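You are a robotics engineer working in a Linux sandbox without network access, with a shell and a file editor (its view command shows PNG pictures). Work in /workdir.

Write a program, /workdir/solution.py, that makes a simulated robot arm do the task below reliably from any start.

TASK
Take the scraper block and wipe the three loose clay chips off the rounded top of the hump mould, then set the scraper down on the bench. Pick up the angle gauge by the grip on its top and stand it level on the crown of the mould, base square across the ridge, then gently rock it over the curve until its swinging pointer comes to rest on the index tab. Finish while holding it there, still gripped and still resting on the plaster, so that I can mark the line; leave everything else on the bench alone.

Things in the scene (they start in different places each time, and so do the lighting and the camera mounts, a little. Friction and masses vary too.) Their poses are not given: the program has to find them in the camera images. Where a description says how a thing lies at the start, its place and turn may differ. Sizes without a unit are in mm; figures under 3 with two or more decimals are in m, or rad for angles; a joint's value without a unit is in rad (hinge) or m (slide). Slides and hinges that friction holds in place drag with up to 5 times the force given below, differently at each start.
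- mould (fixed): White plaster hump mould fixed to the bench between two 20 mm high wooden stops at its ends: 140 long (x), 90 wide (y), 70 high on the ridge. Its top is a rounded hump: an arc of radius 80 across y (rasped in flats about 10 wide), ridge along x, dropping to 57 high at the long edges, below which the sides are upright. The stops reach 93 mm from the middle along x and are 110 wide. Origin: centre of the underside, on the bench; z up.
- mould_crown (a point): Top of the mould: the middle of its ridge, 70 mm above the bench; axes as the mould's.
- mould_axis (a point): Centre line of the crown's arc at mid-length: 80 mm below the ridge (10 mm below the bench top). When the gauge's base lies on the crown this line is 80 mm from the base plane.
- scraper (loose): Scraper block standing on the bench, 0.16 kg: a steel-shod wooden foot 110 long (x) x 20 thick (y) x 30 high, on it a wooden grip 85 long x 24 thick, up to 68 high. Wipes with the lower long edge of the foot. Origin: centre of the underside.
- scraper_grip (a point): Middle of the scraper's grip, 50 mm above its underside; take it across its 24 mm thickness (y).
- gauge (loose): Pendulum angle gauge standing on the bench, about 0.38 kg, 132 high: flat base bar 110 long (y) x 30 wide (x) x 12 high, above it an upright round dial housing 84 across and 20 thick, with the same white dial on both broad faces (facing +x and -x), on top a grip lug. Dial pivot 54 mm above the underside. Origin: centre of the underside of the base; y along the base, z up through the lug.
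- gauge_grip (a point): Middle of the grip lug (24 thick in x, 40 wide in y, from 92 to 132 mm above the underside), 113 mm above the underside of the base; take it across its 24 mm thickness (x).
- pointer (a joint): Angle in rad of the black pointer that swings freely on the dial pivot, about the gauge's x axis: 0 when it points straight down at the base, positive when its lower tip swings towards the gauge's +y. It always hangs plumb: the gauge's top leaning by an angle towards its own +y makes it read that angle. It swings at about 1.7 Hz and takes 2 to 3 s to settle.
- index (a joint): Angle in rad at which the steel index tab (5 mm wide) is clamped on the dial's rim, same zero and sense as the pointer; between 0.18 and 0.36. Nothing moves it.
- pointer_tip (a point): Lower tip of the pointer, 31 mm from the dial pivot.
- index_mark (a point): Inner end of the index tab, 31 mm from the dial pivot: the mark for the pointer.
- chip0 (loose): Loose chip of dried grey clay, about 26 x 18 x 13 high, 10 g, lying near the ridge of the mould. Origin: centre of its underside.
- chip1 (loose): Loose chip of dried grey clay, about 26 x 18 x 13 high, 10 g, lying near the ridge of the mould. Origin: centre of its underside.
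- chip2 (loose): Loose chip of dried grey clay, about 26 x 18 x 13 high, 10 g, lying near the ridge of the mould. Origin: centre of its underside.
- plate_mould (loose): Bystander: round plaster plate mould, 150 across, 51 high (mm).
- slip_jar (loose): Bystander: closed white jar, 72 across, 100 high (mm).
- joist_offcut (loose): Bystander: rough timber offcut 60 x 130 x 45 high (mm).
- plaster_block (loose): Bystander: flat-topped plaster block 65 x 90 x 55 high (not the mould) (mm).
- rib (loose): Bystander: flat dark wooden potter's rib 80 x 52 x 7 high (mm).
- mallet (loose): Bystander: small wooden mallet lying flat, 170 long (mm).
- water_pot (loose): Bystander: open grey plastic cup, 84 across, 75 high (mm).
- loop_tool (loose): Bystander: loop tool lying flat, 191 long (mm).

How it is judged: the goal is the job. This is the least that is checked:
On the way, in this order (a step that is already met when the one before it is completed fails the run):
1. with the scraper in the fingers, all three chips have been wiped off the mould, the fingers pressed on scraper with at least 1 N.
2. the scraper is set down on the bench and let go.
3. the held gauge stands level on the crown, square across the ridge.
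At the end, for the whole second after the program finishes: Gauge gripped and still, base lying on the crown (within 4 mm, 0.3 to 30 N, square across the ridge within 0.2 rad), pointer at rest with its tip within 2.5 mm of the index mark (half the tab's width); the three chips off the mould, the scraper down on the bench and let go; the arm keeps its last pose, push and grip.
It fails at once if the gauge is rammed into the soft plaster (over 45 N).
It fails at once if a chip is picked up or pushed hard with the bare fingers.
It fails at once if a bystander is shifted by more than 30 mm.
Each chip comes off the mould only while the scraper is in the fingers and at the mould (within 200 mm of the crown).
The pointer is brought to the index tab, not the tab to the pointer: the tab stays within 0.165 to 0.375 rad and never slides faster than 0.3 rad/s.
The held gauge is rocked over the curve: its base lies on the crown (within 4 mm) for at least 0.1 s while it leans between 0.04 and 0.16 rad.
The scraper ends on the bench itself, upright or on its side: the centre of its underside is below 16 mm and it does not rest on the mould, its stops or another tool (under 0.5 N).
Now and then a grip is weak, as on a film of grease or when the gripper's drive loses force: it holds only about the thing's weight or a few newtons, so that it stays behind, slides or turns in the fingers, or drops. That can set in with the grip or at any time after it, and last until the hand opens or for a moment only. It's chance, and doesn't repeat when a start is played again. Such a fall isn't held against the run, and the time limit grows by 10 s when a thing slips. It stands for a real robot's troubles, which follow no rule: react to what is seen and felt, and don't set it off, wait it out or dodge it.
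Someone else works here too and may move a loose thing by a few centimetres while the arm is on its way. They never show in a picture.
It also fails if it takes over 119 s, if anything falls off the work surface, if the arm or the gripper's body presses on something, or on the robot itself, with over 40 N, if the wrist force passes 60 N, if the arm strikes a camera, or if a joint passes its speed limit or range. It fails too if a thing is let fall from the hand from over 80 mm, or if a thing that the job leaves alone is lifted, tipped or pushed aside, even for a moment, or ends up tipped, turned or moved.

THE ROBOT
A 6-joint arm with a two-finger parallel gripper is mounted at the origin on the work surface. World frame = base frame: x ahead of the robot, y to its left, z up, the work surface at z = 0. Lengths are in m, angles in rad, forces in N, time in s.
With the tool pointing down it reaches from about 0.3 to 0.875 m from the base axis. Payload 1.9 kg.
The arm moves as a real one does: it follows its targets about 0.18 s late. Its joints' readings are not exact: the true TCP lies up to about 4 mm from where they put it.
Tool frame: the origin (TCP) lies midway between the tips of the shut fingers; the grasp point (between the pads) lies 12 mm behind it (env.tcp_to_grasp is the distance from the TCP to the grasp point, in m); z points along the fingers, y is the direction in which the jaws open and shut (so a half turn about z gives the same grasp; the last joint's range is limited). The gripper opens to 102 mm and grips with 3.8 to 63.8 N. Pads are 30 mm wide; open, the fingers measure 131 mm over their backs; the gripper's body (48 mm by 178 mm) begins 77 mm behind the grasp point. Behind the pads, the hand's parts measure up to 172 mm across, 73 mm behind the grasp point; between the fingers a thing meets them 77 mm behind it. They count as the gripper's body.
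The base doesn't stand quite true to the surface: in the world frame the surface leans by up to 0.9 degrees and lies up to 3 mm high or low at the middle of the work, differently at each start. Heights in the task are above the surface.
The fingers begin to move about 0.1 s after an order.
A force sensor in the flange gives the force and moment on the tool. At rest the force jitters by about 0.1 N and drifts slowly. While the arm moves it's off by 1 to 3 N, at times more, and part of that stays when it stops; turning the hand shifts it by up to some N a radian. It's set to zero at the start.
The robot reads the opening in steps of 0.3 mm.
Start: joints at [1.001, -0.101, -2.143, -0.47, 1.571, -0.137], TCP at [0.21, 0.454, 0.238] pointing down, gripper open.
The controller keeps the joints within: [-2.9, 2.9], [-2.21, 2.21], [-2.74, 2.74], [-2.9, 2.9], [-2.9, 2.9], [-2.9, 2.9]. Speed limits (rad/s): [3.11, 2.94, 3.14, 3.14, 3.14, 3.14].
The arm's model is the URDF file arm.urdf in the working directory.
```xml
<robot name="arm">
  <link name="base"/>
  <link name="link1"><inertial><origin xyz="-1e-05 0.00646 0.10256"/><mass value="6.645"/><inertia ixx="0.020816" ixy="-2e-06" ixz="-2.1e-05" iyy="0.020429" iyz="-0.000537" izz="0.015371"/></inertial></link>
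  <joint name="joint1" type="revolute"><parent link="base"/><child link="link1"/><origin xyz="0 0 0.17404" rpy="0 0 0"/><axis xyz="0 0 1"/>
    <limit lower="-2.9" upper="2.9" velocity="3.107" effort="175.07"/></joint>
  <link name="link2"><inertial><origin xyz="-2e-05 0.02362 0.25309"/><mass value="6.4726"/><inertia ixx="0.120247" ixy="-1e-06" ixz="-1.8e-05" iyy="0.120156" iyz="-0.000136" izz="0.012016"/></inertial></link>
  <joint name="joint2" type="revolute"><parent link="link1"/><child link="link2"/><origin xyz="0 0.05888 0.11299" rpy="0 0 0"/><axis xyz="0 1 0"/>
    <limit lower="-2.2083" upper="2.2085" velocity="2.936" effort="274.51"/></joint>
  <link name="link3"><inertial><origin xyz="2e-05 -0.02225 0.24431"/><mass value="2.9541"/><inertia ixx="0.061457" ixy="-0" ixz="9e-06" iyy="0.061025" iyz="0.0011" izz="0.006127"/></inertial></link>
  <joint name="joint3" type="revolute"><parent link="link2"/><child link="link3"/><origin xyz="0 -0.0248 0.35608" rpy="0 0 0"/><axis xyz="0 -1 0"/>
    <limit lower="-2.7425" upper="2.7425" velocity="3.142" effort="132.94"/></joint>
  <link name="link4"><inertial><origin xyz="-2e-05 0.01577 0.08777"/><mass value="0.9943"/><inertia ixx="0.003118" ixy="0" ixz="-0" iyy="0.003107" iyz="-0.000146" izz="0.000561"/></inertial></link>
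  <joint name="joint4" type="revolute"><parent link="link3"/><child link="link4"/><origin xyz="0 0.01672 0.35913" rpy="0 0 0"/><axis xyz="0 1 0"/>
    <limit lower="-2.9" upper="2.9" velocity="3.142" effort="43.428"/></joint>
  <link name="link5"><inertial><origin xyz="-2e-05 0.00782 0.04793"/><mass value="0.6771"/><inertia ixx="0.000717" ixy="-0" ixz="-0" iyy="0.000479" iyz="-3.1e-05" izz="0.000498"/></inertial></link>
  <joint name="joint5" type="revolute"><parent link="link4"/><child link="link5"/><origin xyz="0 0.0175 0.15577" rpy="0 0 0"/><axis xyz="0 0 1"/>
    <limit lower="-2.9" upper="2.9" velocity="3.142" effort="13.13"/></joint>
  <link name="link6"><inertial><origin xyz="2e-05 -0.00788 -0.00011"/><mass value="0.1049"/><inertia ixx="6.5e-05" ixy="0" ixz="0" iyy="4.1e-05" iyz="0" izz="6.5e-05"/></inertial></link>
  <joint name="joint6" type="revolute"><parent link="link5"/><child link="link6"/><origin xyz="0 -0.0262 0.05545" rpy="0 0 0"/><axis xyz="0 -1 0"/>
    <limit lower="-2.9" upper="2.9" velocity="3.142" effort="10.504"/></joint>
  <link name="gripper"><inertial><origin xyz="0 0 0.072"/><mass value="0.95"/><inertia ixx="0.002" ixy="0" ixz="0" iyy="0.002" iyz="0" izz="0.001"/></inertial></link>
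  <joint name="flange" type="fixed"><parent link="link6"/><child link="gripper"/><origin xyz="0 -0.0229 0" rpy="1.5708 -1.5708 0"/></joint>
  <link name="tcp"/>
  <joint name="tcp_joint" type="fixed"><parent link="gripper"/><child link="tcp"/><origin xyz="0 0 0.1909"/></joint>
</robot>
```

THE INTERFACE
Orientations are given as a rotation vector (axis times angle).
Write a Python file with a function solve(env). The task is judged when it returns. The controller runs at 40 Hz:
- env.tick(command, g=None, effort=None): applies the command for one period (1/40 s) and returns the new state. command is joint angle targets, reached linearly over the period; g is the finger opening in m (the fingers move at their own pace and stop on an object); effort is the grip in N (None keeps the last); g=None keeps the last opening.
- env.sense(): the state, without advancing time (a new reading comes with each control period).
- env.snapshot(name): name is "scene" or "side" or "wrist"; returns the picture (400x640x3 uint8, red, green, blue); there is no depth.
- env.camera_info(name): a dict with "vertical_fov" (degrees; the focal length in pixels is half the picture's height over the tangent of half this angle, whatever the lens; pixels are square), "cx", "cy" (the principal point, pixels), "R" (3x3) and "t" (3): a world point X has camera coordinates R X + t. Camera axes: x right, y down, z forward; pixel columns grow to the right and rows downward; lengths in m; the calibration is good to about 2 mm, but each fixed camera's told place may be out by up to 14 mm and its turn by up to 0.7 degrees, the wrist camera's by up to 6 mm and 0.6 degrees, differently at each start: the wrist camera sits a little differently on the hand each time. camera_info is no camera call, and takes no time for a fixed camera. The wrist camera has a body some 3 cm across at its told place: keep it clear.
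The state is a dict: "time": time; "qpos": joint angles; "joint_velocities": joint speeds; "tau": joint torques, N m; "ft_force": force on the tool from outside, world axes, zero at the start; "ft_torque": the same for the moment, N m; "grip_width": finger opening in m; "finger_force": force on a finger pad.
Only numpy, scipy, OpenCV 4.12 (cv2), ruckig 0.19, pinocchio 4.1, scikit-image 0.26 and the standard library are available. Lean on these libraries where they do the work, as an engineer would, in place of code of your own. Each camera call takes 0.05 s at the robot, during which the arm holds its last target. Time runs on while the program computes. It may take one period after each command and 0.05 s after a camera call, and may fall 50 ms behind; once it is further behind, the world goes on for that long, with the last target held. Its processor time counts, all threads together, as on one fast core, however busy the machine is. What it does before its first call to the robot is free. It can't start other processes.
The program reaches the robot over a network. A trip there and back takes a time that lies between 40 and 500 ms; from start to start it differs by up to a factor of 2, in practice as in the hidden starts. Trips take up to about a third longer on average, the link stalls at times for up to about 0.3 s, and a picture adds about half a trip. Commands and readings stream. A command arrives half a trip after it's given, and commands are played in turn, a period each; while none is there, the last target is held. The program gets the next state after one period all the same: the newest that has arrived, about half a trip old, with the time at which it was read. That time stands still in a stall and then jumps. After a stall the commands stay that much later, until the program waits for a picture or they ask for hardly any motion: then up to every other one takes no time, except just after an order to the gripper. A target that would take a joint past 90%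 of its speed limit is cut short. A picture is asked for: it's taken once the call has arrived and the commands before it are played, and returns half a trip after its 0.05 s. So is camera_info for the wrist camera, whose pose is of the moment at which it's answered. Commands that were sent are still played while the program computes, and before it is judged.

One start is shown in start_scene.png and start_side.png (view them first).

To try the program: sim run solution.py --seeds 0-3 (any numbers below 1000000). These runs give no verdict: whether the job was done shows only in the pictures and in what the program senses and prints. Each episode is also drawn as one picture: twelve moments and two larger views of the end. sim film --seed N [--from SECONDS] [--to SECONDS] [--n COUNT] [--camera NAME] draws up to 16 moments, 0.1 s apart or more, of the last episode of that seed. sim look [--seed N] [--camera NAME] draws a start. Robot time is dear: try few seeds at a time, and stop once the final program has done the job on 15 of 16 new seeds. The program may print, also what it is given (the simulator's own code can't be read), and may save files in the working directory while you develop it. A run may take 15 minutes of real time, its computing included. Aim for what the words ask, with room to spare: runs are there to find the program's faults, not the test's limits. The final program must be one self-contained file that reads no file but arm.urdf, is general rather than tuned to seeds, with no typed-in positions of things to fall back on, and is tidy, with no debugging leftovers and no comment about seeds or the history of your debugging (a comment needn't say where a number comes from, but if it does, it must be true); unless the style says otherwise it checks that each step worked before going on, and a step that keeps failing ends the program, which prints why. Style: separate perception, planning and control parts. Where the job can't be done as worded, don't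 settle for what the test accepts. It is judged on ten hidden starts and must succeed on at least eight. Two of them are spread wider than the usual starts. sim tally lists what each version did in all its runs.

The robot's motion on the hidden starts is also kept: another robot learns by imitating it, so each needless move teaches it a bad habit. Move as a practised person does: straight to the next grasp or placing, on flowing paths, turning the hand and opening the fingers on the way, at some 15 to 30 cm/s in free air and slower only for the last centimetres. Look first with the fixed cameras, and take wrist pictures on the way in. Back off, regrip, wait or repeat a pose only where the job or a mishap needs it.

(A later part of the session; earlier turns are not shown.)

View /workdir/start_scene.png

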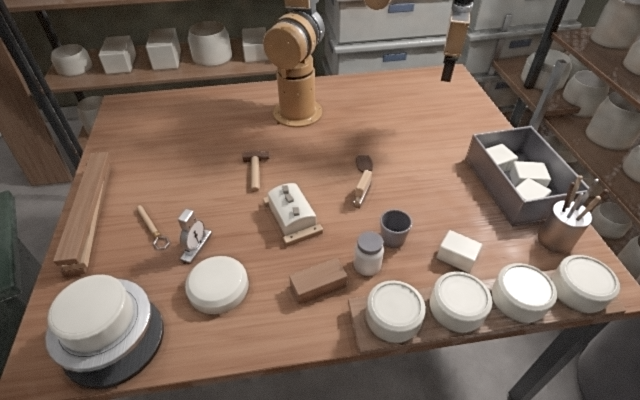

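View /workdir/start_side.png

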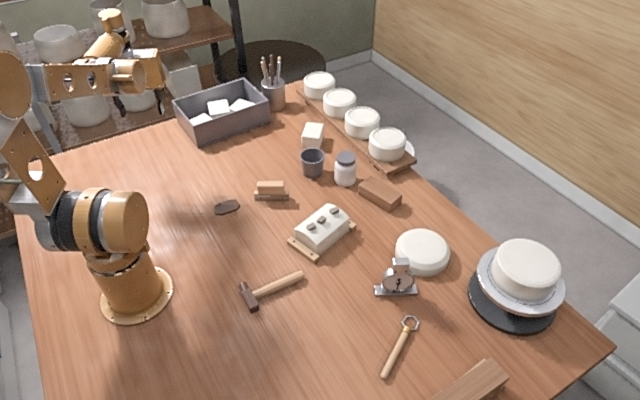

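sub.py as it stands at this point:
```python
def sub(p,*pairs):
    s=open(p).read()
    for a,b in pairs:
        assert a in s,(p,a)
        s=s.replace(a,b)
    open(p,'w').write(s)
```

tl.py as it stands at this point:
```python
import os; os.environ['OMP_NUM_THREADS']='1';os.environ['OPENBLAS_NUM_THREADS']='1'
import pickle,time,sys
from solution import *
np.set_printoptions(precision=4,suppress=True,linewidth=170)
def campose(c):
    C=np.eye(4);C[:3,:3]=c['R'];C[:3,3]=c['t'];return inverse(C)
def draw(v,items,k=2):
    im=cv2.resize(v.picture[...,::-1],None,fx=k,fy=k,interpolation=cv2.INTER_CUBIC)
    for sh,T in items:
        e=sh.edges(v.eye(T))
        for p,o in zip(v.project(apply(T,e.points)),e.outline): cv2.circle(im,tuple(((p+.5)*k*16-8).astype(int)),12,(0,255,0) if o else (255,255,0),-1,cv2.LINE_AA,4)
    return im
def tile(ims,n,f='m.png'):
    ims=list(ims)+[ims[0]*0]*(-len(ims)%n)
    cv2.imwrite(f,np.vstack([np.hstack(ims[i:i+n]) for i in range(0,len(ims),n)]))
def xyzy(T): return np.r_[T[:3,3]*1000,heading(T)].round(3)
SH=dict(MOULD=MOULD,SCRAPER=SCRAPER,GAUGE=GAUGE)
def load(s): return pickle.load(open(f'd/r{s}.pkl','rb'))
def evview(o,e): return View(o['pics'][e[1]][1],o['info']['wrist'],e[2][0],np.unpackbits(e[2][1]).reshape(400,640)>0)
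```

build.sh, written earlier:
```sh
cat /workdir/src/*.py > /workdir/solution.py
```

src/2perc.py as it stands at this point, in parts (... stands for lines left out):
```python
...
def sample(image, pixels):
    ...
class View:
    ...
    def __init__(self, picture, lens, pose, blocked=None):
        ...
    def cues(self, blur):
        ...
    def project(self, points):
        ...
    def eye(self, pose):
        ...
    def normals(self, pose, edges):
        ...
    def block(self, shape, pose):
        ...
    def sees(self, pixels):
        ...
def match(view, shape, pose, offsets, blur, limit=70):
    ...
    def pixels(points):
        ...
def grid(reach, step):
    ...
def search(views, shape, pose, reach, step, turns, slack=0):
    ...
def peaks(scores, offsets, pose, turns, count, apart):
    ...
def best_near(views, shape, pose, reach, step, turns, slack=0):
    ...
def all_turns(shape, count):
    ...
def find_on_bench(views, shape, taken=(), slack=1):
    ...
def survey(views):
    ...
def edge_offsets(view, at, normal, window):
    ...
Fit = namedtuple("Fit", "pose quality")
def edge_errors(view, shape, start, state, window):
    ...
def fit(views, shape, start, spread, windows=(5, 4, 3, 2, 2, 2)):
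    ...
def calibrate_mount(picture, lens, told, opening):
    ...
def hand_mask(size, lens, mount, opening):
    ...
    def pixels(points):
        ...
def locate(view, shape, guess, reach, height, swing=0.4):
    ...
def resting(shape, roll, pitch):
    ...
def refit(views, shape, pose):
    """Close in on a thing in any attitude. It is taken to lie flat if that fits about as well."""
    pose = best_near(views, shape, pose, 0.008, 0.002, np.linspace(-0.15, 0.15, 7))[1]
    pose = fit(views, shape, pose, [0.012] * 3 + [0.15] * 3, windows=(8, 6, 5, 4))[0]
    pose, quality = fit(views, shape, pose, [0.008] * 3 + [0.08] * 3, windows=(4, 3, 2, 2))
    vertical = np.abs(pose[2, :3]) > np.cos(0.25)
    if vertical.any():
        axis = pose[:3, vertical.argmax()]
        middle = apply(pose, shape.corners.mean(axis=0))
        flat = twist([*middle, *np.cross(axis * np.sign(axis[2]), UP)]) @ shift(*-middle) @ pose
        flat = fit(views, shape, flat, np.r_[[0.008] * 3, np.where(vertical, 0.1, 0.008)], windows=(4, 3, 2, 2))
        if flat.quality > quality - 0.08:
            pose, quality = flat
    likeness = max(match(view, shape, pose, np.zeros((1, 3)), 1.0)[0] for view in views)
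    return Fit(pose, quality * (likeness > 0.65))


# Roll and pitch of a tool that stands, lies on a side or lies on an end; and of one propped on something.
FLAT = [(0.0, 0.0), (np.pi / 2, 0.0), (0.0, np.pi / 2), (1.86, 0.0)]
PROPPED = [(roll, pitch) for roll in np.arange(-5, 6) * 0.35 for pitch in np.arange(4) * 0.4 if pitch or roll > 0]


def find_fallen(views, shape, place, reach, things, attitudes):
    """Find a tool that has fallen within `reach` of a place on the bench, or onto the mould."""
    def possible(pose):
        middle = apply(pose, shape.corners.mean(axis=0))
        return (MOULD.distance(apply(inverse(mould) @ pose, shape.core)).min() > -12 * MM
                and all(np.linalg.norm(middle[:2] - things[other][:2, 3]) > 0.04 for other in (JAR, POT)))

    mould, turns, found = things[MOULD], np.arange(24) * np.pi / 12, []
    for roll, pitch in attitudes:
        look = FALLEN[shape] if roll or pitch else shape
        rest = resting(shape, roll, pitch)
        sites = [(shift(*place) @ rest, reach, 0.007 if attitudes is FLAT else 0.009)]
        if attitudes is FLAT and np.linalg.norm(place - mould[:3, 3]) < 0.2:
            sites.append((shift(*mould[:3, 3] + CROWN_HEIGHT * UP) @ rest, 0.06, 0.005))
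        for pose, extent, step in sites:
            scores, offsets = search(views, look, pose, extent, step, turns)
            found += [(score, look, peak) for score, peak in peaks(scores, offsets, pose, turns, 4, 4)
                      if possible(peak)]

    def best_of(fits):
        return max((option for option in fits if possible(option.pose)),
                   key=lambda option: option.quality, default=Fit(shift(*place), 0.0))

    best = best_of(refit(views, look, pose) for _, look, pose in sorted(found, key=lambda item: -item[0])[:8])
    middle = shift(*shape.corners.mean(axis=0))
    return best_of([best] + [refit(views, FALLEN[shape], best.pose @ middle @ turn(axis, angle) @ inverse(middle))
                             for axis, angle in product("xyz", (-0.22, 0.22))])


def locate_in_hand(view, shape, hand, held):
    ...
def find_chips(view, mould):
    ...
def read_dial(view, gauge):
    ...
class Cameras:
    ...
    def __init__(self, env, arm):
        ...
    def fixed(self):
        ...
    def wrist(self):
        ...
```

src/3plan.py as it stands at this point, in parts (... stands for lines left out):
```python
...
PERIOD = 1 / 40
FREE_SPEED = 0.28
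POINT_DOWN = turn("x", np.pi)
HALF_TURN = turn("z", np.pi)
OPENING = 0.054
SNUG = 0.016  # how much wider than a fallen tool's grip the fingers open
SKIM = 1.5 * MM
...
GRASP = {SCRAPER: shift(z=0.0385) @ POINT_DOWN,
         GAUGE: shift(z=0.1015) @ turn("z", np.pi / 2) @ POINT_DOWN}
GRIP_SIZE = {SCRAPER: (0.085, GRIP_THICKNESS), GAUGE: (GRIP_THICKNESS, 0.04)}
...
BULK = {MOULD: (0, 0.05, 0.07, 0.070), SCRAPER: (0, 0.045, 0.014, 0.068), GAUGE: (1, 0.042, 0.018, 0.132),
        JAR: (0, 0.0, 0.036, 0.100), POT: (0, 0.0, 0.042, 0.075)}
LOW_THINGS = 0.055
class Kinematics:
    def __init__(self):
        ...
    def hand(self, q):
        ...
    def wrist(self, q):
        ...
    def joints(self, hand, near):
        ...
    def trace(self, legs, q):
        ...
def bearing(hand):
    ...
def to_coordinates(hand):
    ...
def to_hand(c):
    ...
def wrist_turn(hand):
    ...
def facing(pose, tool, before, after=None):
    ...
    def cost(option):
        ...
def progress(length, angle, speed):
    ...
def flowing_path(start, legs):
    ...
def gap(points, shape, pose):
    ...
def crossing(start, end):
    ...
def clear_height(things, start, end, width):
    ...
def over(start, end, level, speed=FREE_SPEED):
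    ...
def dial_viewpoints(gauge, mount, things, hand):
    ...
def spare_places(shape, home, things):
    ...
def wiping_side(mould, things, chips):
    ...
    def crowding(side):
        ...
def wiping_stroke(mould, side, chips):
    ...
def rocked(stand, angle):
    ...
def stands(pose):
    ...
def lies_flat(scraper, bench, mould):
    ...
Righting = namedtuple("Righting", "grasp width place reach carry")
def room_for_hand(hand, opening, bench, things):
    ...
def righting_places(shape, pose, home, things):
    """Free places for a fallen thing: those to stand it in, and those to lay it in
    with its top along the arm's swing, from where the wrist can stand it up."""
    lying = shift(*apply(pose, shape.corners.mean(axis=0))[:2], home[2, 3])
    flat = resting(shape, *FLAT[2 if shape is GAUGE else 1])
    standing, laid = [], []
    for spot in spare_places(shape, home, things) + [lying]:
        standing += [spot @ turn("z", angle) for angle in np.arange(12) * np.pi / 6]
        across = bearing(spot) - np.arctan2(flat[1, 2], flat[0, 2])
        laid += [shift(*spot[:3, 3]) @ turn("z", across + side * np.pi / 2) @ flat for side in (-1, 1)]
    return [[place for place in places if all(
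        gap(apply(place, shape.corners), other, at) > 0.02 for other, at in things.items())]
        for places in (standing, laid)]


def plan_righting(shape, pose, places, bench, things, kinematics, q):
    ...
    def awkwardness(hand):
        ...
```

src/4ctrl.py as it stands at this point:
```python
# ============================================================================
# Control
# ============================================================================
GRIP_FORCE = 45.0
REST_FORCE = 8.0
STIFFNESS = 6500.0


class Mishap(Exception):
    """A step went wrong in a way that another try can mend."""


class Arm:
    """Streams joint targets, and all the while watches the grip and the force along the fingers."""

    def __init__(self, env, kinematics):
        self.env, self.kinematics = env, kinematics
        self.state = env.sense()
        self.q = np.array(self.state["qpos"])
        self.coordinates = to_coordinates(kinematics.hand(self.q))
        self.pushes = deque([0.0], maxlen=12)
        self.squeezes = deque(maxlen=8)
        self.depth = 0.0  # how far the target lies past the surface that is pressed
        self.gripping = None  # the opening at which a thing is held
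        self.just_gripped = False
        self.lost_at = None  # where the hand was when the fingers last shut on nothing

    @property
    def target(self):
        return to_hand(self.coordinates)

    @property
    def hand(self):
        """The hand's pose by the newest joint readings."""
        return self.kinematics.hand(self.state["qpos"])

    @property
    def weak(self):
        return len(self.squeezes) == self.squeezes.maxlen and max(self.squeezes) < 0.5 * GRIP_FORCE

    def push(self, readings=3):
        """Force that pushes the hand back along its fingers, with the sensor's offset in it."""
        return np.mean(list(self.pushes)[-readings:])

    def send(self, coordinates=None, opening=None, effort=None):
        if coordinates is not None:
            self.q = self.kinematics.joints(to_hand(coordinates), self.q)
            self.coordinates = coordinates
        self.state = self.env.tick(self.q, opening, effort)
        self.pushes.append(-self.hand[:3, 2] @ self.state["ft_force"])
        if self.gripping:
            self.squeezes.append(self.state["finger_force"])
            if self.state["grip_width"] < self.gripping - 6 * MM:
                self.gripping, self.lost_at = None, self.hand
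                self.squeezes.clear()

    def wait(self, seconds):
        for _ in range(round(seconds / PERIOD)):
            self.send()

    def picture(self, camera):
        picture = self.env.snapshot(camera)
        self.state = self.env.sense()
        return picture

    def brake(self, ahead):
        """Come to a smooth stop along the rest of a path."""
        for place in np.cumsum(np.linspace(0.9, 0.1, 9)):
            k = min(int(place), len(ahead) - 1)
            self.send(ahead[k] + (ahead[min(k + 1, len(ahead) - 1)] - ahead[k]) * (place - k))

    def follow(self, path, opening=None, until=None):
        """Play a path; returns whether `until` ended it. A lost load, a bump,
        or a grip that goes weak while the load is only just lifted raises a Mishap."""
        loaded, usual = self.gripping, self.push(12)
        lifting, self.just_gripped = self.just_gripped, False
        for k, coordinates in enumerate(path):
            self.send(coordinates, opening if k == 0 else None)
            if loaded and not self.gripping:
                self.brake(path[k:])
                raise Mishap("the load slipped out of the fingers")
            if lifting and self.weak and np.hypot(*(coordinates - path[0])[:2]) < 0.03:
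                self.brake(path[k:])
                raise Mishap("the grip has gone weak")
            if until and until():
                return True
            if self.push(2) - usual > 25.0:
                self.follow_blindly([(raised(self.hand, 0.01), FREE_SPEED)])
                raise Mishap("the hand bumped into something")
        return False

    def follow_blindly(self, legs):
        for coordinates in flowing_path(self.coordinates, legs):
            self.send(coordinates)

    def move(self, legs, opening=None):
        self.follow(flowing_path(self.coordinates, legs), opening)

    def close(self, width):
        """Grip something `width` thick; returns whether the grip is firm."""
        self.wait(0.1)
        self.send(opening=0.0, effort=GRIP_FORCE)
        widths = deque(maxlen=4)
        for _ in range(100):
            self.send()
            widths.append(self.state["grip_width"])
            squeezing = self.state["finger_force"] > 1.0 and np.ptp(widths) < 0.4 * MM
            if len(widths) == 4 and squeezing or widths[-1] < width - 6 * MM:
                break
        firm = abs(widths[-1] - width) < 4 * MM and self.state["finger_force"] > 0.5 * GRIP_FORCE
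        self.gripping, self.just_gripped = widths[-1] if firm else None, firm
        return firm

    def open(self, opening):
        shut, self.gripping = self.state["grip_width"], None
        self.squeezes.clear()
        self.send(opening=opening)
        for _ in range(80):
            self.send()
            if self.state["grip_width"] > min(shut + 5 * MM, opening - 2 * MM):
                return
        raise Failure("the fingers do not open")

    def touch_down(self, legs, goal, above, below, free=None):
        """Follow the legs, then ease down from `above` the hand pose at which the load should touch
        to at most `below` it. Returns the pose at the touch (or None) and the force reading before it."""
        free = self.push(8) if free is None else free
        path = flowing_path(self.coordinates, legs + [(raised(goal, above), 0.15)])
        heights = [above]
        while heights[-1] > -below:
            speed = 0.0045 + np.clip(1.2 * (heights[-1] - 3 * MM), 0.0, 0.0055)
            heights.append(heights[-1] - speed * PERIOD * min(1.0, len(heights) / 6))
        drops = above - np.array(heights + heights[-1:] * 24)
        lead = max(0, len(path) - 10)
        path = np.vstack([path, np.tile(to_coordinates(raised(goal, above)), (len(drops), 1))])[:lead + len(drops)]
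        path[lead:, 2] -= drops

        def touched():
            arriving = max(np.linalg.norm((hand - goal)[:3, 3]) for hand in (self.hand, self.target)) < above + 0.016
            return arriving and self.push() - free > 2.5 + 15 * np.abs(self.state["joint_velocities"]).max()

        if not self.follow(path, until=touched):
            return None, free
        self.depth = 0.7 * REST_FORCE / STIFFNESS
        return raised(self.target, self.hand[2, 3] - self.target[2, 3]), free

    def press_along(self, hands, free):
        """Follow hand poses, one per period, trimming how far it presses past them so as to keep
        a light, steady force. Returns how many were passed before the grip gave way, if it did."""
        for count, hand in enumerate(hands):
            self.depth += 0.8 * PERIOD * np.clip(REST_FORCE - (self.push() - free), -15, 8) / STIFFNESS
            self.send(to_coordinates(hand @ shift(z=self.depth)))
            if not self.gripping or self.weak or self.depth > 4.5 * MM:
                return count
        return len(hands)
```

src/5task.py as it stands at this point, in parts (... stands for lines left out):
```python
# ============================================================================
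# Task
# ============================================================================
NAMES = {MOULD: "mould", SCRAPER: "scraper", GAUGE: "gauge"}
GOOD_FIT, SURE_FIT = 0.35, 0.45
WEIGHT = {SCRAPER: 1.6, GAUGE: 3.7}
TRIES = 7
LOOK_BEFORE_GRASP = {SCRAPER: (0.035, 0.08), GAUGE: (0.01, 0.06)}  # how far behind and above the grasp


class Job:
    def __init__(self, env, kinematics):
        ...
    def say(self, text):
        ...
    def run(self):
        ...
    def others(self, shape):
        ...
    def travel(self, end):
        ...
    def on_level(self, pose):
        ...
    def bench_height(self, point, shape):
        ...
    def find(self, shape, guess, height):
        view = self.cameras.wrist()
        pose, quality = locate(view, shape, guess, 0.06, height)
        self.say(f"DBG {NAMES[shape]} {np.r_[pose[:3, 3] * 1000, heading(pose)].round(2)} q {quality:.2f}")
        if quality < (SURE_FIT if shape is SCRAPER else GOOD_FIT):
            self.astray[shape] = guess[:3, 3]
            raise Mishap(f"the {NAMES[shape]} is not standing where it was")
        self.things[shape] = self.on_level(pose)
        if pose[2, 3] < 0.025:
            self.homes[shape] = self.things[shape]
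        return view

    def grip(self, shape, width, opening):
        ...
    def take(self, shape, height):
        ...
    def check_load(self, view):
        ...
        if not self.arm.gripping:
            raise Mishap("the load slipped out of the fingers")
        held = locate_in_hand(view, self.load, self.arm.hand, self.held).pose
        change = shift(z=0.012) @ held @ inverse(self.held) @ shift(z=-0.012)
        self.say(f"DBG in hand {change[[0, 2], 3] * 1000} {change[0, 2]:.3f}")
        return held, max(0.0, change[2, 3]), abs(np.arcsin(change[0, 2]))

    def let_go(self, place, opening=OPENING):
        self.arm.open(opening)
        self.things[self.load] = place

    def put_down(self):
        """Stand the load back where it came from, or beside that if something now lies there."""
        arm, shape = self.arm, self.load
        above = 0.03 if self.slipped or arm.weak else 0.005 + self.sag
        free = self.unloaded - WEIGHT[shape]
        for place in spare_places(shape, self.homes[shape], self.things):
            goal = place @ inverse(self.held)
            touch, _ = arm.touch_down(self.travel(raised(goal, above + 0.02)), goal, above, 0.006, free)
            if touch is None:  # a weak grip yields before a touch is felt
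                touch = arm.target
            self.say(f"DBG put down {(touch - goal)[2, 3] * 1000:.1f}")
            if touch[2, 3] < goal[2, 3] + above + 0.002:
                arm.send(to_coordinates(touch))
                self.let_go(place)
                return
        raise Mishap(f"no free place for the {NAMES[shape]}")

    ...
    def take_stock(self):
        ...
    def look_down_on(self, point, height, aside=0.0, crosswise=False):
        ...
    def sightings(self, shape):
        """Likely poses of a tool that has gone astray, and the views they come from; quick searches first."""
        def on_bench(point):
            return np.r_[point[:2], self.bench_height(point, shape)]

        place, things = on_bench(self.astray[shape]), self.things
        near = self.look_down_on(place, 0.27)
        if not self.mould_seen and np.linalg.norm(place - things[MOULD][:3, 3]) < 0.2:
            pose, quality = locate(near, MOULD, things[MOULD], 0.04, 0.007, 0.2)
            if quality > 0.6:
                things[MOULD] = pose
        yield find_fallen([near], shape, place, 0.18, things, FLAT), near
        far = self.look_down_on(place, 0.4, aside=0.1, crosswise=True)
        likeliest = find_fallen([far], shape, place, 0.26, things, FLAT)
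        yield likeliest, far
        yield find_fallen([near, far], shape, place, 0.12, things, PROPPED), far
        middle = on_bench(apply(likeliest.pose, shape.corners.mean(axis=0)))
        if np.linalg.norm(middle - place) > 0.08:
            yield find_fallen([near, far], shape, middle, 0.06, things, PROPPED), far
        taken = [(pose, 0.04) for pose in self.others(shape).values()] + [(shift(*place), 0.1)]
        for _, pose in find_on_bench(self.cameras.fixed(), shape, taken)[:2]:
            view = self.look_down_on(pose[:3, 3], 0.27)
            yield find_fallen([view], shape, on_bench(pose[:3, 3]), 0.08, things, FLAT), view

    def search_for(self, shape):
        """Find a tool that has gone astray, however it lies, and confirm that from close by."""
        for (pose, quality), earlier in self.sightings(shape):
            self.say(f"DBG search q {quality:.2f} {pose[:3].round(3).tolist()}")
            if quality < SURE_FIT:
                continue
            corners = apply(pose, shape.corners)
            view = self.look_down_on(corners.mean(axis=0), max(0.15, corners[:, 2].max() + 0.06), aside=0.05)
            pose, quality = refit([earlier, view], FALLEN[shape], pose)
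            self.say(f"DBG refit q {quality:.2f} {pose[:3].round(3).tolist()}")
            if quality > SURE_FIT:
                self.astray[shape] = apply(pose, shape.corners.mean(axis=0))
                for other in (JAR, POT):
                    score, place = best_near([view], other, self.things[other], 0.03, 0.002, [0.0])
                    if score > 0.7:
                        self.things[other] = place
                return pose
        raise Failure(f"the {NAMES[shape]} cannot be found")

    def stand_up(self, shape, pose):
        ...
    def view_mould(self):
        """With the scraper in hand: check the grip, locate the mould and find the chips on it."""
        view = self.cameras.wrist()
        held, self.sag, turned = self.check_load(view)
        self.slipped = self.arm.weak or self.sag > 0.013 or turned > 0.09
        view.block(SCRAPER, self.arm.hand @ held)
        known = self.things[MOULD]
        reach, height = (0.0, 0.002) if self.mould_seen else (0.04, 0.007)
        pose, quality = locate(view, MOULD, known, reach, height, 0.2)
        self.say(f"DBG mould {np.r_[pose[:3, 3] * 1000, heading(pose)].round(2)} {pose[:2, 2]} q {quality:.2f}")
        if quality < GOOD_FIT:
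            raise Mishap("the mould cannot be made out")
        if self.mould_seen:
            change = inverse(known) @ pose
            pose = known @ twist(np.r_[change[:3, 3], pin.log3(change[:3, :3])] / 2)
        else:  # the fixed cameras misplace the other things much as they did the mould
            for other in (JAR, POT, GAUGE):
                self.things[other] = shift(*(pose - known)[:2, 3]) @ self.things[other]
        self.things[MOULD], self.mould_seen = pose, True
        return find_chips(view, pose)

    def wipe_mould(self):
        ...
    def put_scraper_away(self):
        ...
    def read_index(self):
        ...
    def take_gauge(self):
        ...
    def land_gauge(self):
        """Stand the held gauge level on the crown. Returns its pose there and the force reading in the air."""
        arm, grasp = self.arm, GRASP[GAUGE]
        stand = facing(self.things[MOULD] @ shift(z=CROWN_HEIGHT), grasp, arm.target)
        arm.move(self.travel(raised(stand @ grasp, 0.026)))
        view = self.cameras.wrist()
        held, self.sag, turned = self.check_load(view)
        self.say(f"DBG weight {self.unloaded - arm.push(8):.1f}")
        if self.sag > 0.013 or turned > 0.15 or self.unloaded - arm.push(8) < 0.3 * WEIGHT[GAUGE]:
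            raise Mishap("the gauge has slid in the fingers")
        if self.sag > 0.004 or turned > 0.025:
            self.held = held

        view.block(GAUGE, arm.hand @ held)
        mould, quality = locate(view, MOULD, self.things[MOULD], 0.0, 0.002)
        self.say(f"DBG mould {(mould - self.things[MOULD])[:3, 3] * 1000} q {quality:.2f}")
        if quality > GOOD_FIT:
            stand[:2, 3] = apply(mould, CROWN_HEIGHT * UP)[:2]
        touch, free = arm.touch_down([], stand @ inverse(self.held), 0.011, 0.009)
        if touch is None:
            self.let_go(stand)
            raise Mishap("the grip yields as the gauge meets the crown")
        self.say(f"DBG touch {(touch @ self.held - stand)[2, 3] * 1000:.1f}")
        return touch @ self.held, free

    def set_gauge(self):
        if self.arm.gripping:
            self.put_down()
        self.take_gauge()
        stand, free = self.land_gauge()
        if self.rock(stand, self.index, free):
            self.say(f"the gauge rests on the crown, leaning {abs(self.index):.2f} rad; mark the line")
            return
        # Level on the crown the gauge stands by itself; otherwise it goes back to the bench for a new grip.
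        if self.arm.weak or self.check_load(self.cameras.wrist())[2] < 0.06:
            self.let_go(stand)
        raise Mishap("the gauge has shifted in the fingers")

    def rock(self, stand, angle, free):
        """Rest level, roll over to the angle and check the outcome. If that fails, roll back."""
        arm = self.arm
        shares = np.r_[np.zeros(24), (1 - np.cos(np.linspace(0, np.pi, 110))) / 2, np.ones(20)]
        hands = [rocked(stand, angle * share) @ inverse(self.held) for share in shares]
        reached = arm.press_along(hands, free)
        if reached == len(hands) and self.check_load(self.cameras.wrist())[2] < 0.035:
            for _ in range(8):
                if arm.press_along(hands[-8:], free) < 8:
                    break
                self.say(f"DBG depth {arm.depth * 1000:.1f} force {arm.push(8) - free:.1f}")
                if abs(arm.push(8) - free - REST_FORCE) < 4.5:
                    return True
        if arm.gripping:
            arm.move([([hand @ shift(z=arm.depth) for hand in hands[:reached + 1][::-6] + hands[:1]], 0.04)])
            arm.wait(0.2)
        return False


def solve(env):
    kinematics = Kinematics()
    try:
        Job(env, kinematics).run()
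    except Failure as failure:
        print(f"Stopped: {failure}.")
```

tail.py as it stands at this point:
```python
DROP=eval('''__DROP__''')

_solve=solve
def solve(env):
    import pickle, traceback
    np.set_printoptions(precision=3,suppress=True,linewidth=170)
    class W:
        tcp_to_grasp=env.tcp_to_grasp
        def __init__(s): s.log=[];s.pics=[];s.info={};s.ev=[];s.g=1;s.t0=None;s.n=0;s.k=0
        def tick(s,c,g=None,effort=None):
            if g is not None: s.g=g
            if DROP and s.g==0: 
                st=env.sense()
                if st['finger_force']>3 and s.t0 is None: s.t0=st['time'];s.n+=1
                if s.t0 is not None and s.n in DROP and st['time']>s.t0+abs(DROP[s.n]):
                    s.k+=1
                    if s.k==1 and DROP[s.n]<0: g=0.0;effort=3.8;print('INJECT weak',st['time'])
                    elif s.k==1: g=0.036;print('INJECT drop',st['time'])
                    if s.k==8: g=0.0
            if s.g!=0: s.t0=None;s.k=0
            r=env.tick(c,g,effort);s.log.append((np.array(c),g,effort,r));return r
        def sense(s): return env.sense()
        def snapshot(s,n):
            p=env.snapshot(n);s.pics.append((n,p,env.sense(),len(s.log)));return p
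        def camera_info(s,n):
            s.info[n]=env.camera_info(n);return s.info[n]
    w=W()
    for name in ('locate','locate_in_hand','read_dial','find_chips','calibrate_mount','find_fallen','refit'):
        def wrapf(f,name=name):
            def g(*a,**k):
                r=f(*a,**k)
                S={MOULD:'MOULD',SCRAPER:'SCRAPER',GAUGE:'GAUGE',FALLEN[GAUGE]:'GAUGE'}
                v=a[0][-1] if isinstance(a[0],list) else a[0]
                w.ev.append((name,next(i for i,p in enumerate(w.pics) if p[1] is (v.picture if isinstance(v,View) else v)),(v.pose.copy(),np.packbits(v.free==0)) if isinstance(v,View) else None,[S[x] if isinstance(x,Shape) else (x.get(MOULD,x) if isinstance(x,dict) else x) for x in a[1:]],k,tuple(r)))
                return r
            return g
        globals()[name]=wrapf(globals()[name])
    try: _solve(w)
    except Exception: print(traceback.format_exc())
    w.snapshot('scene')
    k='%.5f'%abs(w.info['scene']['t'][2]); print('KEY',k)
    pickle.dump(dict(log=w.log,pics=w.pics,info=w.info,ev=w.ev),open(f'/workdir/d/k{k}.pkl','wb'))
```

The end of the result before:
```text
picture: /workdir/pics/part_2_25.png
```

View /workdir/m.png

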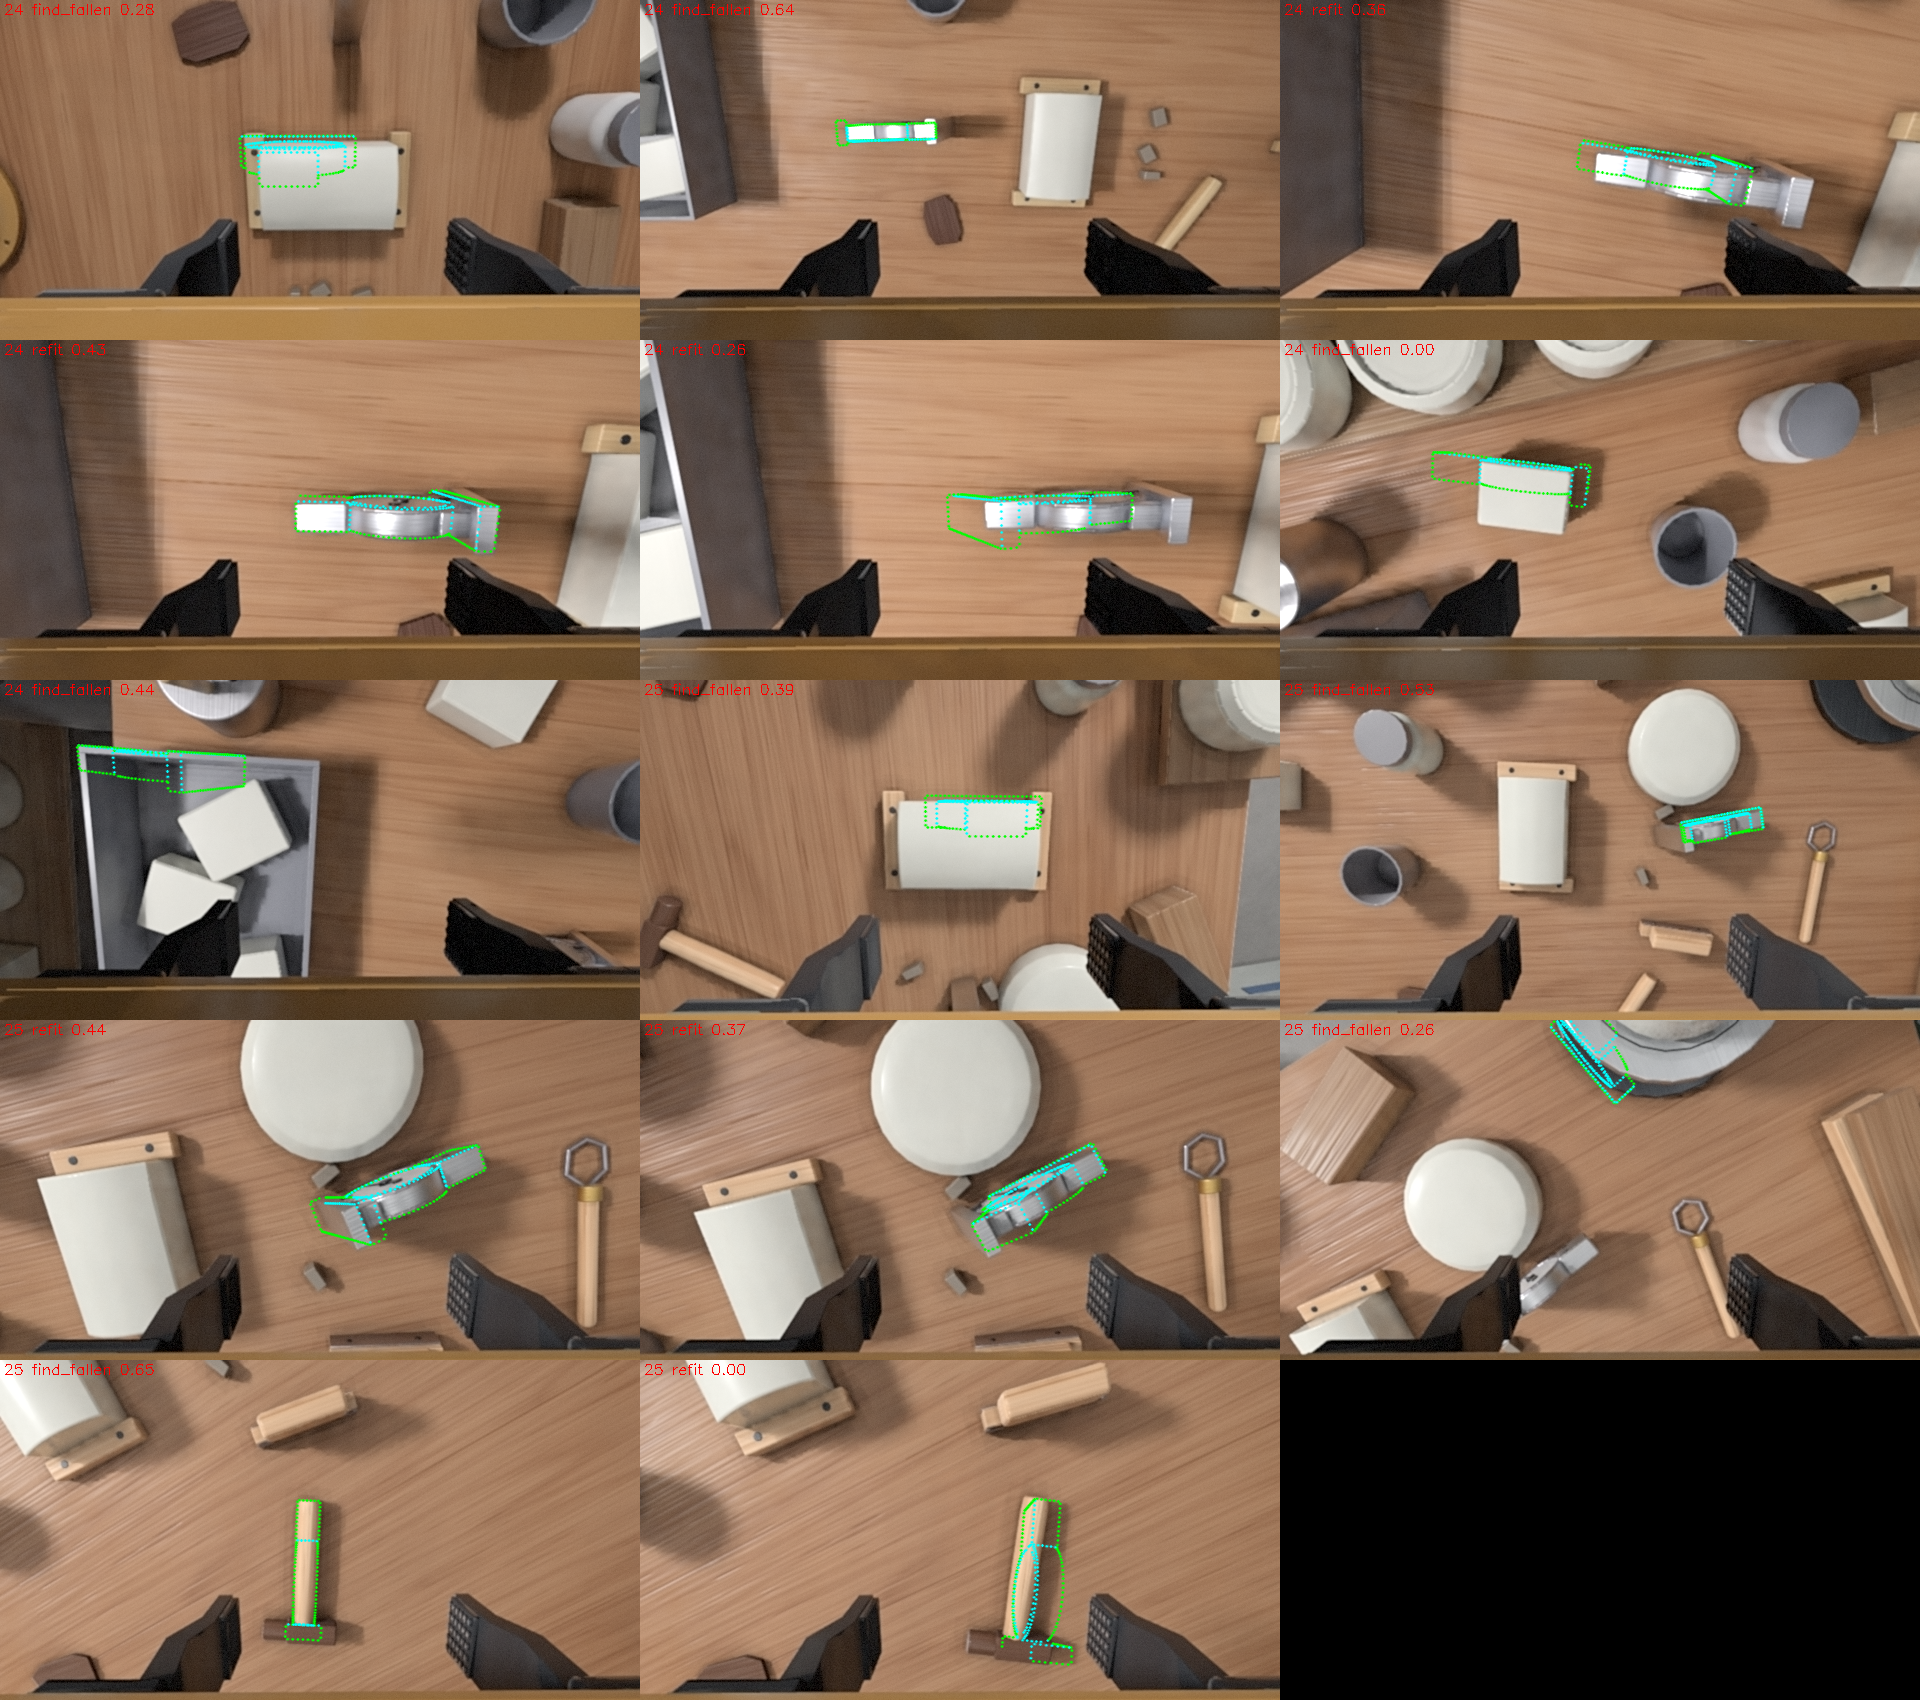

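```bash
cd /workdir && python - <<'EOF'
from sub import sub
s=open('src/2perc.py').read()
a=s.index('# Roll and pitch of a tool');b=s.index('def find_fallen')
s=s[:a]+'''def refit_tilted(views, shape, pose):
    """Fits that start from the pose and from tilts to each side of it."""
    middle = shift(*shape.corners.mean(axis=0))
    tilts = [np.eye(4)] + [turn(axis, angle) for axis, angle in product("xyz", (-0.22, 0.22))]
    return [refit(views, FALLEN[shape], pose @ middle @ tilt @ inverse(middle)) for tilt in tilts]


# Roll and pitch of a tool that stands, lies on a side or lies on an end; and of one propped on something.
FLAT = {SCRAPER: [(0.0, 0.0), (np.pi / 2, 0.0), (0.0, np.pi / 2)], GAUGE: [(0.0, 0.0), (0.0, np.pi / 2), (1.86, 0.0)]}
PROPPED = [(roll, pitch) for roll in np.arange(-5, 6) * 0.35 for pitch in np.arange(4) * 0.4 if pitch or roll > 0]


'''+s[b:]
open('src/2perc.py','w').write(s)
sub('src/2perc.py',('reach, things, attitudes):','reach, things, propped=False):'),
('for roll, pitch in attitudes:','for roll, pitch in PROPPED if propped else FLAT[shape]:'),
('0.007 if attitudes is FLAT else 0.009','0.009 if propped else 0.007'),
('if attitudes is FLAT and','if not propped and'),
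('''    middle = shift(*shape.corners.mean(axis=0))
    return best_of([best] + [refit(views, FALLEN[shape], best.pose @ middle @ turn(axis, angle) @ inverse(middle))
                             for axis, angle in product("xyz", (-0.22, 0.22))])
''','''    return best_of([best] + refit_tilted(views, shape, best.pose))
'''),
('''    vertical = np.abs(pose[2, :3]) > np.cos(0.25)
''','''    vertical = (np.abs(pose[2, :3]) > np.cos(0.25)) & [True, shape is SCRAPER, True]
'''))
sub('src/3plan.py',('FLAT[2 if shape is GAUGE else 1]','FLAT[shape][1]'))
sub('src/4ctrl.py',('''    def close(self, width):
        """Grip something `width` thick; returns whether the grip is firm."""
        self.wait(0.1)
''','''    def close(self, width, pause=0.1):
        """Grip something `width` thick; returns whether the grip is firm."""
        self.wait(pause)
'''),
('''    def open(self, opening):''','''    def regrip(self):
        """Take a fresh grip on a load that rests on something, too briefly for it to topple."""
        width = self.gripping
        for pause in (0.1, 0.2, 0.3):
            self.gripping = None
            self.squeezes.clear()
            self.send(opening=width + 6 * MM)
            self.wait(pause)
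            self.send(opening=0.0, effort=GRIP_FORCE)
            if self.close(width, pause=0.5):
                return
            if self.state["grip_width"] < width - 4 * MM:
                break
        self.lost_at = self.hand
        raise Mishap("no firm grip to be had")

    def open(self, opening):'''))
s=open('src/5task.py').read().replace(', things, FLAT)',', things)').replace(', things, PROPPED)',', things, propped=True)')
a=s.index('    def set_gauge');b=s.index('def solve')
s=s[:a]+'''    def set_gauge(self):
        arm = self.arm
        if arm.gripping:
            self.put_down()
        self.take_gauge()
        for _ in range(2):
            if self.rock(*self.land_gauge()):
                self.say(f"the gauge rests on the crown, leaning {abs(self.index):.2f} rad; mark the line")
                return
            if not arm.gripping:
                break
            self.say("the grip gave way on the crown; gripping afresh")
            arm.regrip()
            arm.move([(arm.target @ shift(z=-0.02), 0.15)])
        raise Mishap("the gauge has shifted in the fingers")

    def rock(self, stand, free):
        """Rest level, then roll over to the index. Returns whether the gauge has kept its place
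        in the fingers and rests there with a light force."""
        arm = self.arm
        shares = np.r_[np.zeros(24), (1 - np.cos(np.linspace(0, np.pi, 110))) / 2, np.ones(20)]
        hands = [rocked(stand, self.index * share) @ inverse(self.held) for share in shares]
        if not arm.press_along(hands, free) or self.check_load(self.cameras.wrist())[2] > 0.035:
            return False
        for _ in range(8):
            if not arm.press_along(hands[-8:], free):
                break
            self.say(f"DBG depth {arm.depth * 1000:.1f} force {arm.push(8) - free:.1f}")
            if abs(arm.push(8) - free - REST_FORCE) < 4.5:
                return True
        return False


'''+s[b:]
open('src/5task.py','w').write(s)
sub('src/5task.py',('''        if self.sag > 0.013 or turned > 0.15 or self.unloaded - arm.push(8) < 0.3 * WEIGHT[GAUGE]:
            raise Mishap("the gauge has slid in the fingers")
        if self.sag > 0.004 or turned > 0.025:
            self.held = held
''','''        if self.sag > 0.004 or turned > 0.025:
            self.held = held
        if self.sag > 0.013 or turned > 0.12 or self.unloaded - arm.push(8) < 0.3 * WEIGHT[GAUGE]:
            raise Mishap("the gauge has slid in the fingers")
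'''),
('''            self.let_go(stand)
            raise Mishap("the grip yields''','''            self.held = inverse(arm.target) @ stand
            arm.regrip()
            raise Mishap("the grip yields'''),
('''            pose, quality = refit([earlier, view], FALLEN[shape], pose)
''','''            pose, quality = max(refit_tilted([earlier, view], shape, pose), key=lambda found: found.quality)
'''),
('''            if quality > SURE_FIT:
                self.astray''','''            if quality > LEAST_FIT[shape] + 0.05:
                self.astray'''),
('GOOD_FIT, SURE_FIT = 0.35, 0.45','LEAST_FIT = {MOULD: 0.35, SCRAPER: 0.45, GAUGE: 0.35}'),
('(SURE_FIT if shape is SCRAPER else GOOD_FIT)','LEAST_FIT[shape]'),
('if quality < SURE_FIT:','if quality < LEAST_FIT[shape] + 0.05:'),
('if quality < GOOD_FIT:','if quality < LEAST_FIT[MOULD]:'),
('if quality > GOOD_FIT:','if quality > LEAST_FIT[MOULD]:'),
('''    def let_go(self, place, opening=OPENING):
        self.arm.open(opening)
        self.things[self.load] = place

''',''),
('''                self.let_go(place)
''','''                arm.open(OPENING)
                self.things[shape] = place
'''))
sub('src/4ctrl.py',('''Returns how many were passed before the grip gave way, if it did."""
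        for count, hand in enumerate(hands):''','''Returns whether the grip held."""
        for hand in hands:'''),('''                return count
        return len(hands)''','''                return False
        return True'''))
s=open('tail.py').read()
s=s.replace("if s.g!=0: s.t0=None;s.k=0","if s.g!=0: s.t0=None;s.k=0")
open('tail.py','w').write(s)
EOF
sh build.sh; cat > t19.py <<'EOF'
from tl import *
for s in (24,25):
  o=load(s)
  ff=[e for e in o['ev'] if e[0]=='find_fallen'];near,far=evview(o,ff[0]),evview(o,ff[1])
  close=evview(o,[e for e in o['ev'] if e[0]=='refit' and e[1]==ff[1][1]+1][0])
  th={MOULD:ff[1][3][3],JAR:shift(),POT:shift()};t=time.time()
  r=find_fallen([far],GAUGE,ff[1][3][1],0.26,th);print(r,time.time()-t)
  r=max(refit_tilted([far,close],GAUGE,r.pose),key=lambda f:f.quality);print(r,time.time()-t)
EOF
python t19.py
```

```text
Fit(pose=array([[ 0.999 ,  0.0271,  0.0348,  0.4747],
       [ 0.0409, -0.275 , -0.9606,  0.3385],
       [-0.0165,  0.9611, -0.2758,  0.0572],
       [ 0.    ,  0.    ,  0.    ,  1.    ]]), quality=np.float64(0.669060287287601)) 1.1971728801727295
Fit(pose=array([[ 0.9992,  0.0258,  0.0301,  0.4749],
       [ 0.0355, -0.2452, -0.9688,  0.3391],
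       [-0.0176,  0.9691, -0.2459,  0.0547],
       [ 0.    ,  0.    ,  0.    ,  1.    ]]), quality=np.float64(0.4405880408802865)) 1.6939725875854492
Fit(pose=array([[ 0.9663,  0.1997,  0.1626,  0.6018],
       [ 0.2147, -0.2756, -0.937 , -0.2124],
       [-0.1423,  0.9403, -0.3091,  0.0747],
       [ 0.    ,  0.    ,  0.    ,  1.    ]]), quality=np.float64(0.5235097688540568)) 1.5859789848327637
Fit(pose=array([[ 0.9892,  0.0734,  0.1272,  0.6084],
       [ 0.1433, -0.2942, -0.9449, -0.2127],
       [-0.032 ,  0.9529, -0.3015,  0.0703],
       [ 0.    ,  0.    ,  0.    ,  1.    ]]), quality=np.float64(0.45849793874025563)) 2.150921106338501
```

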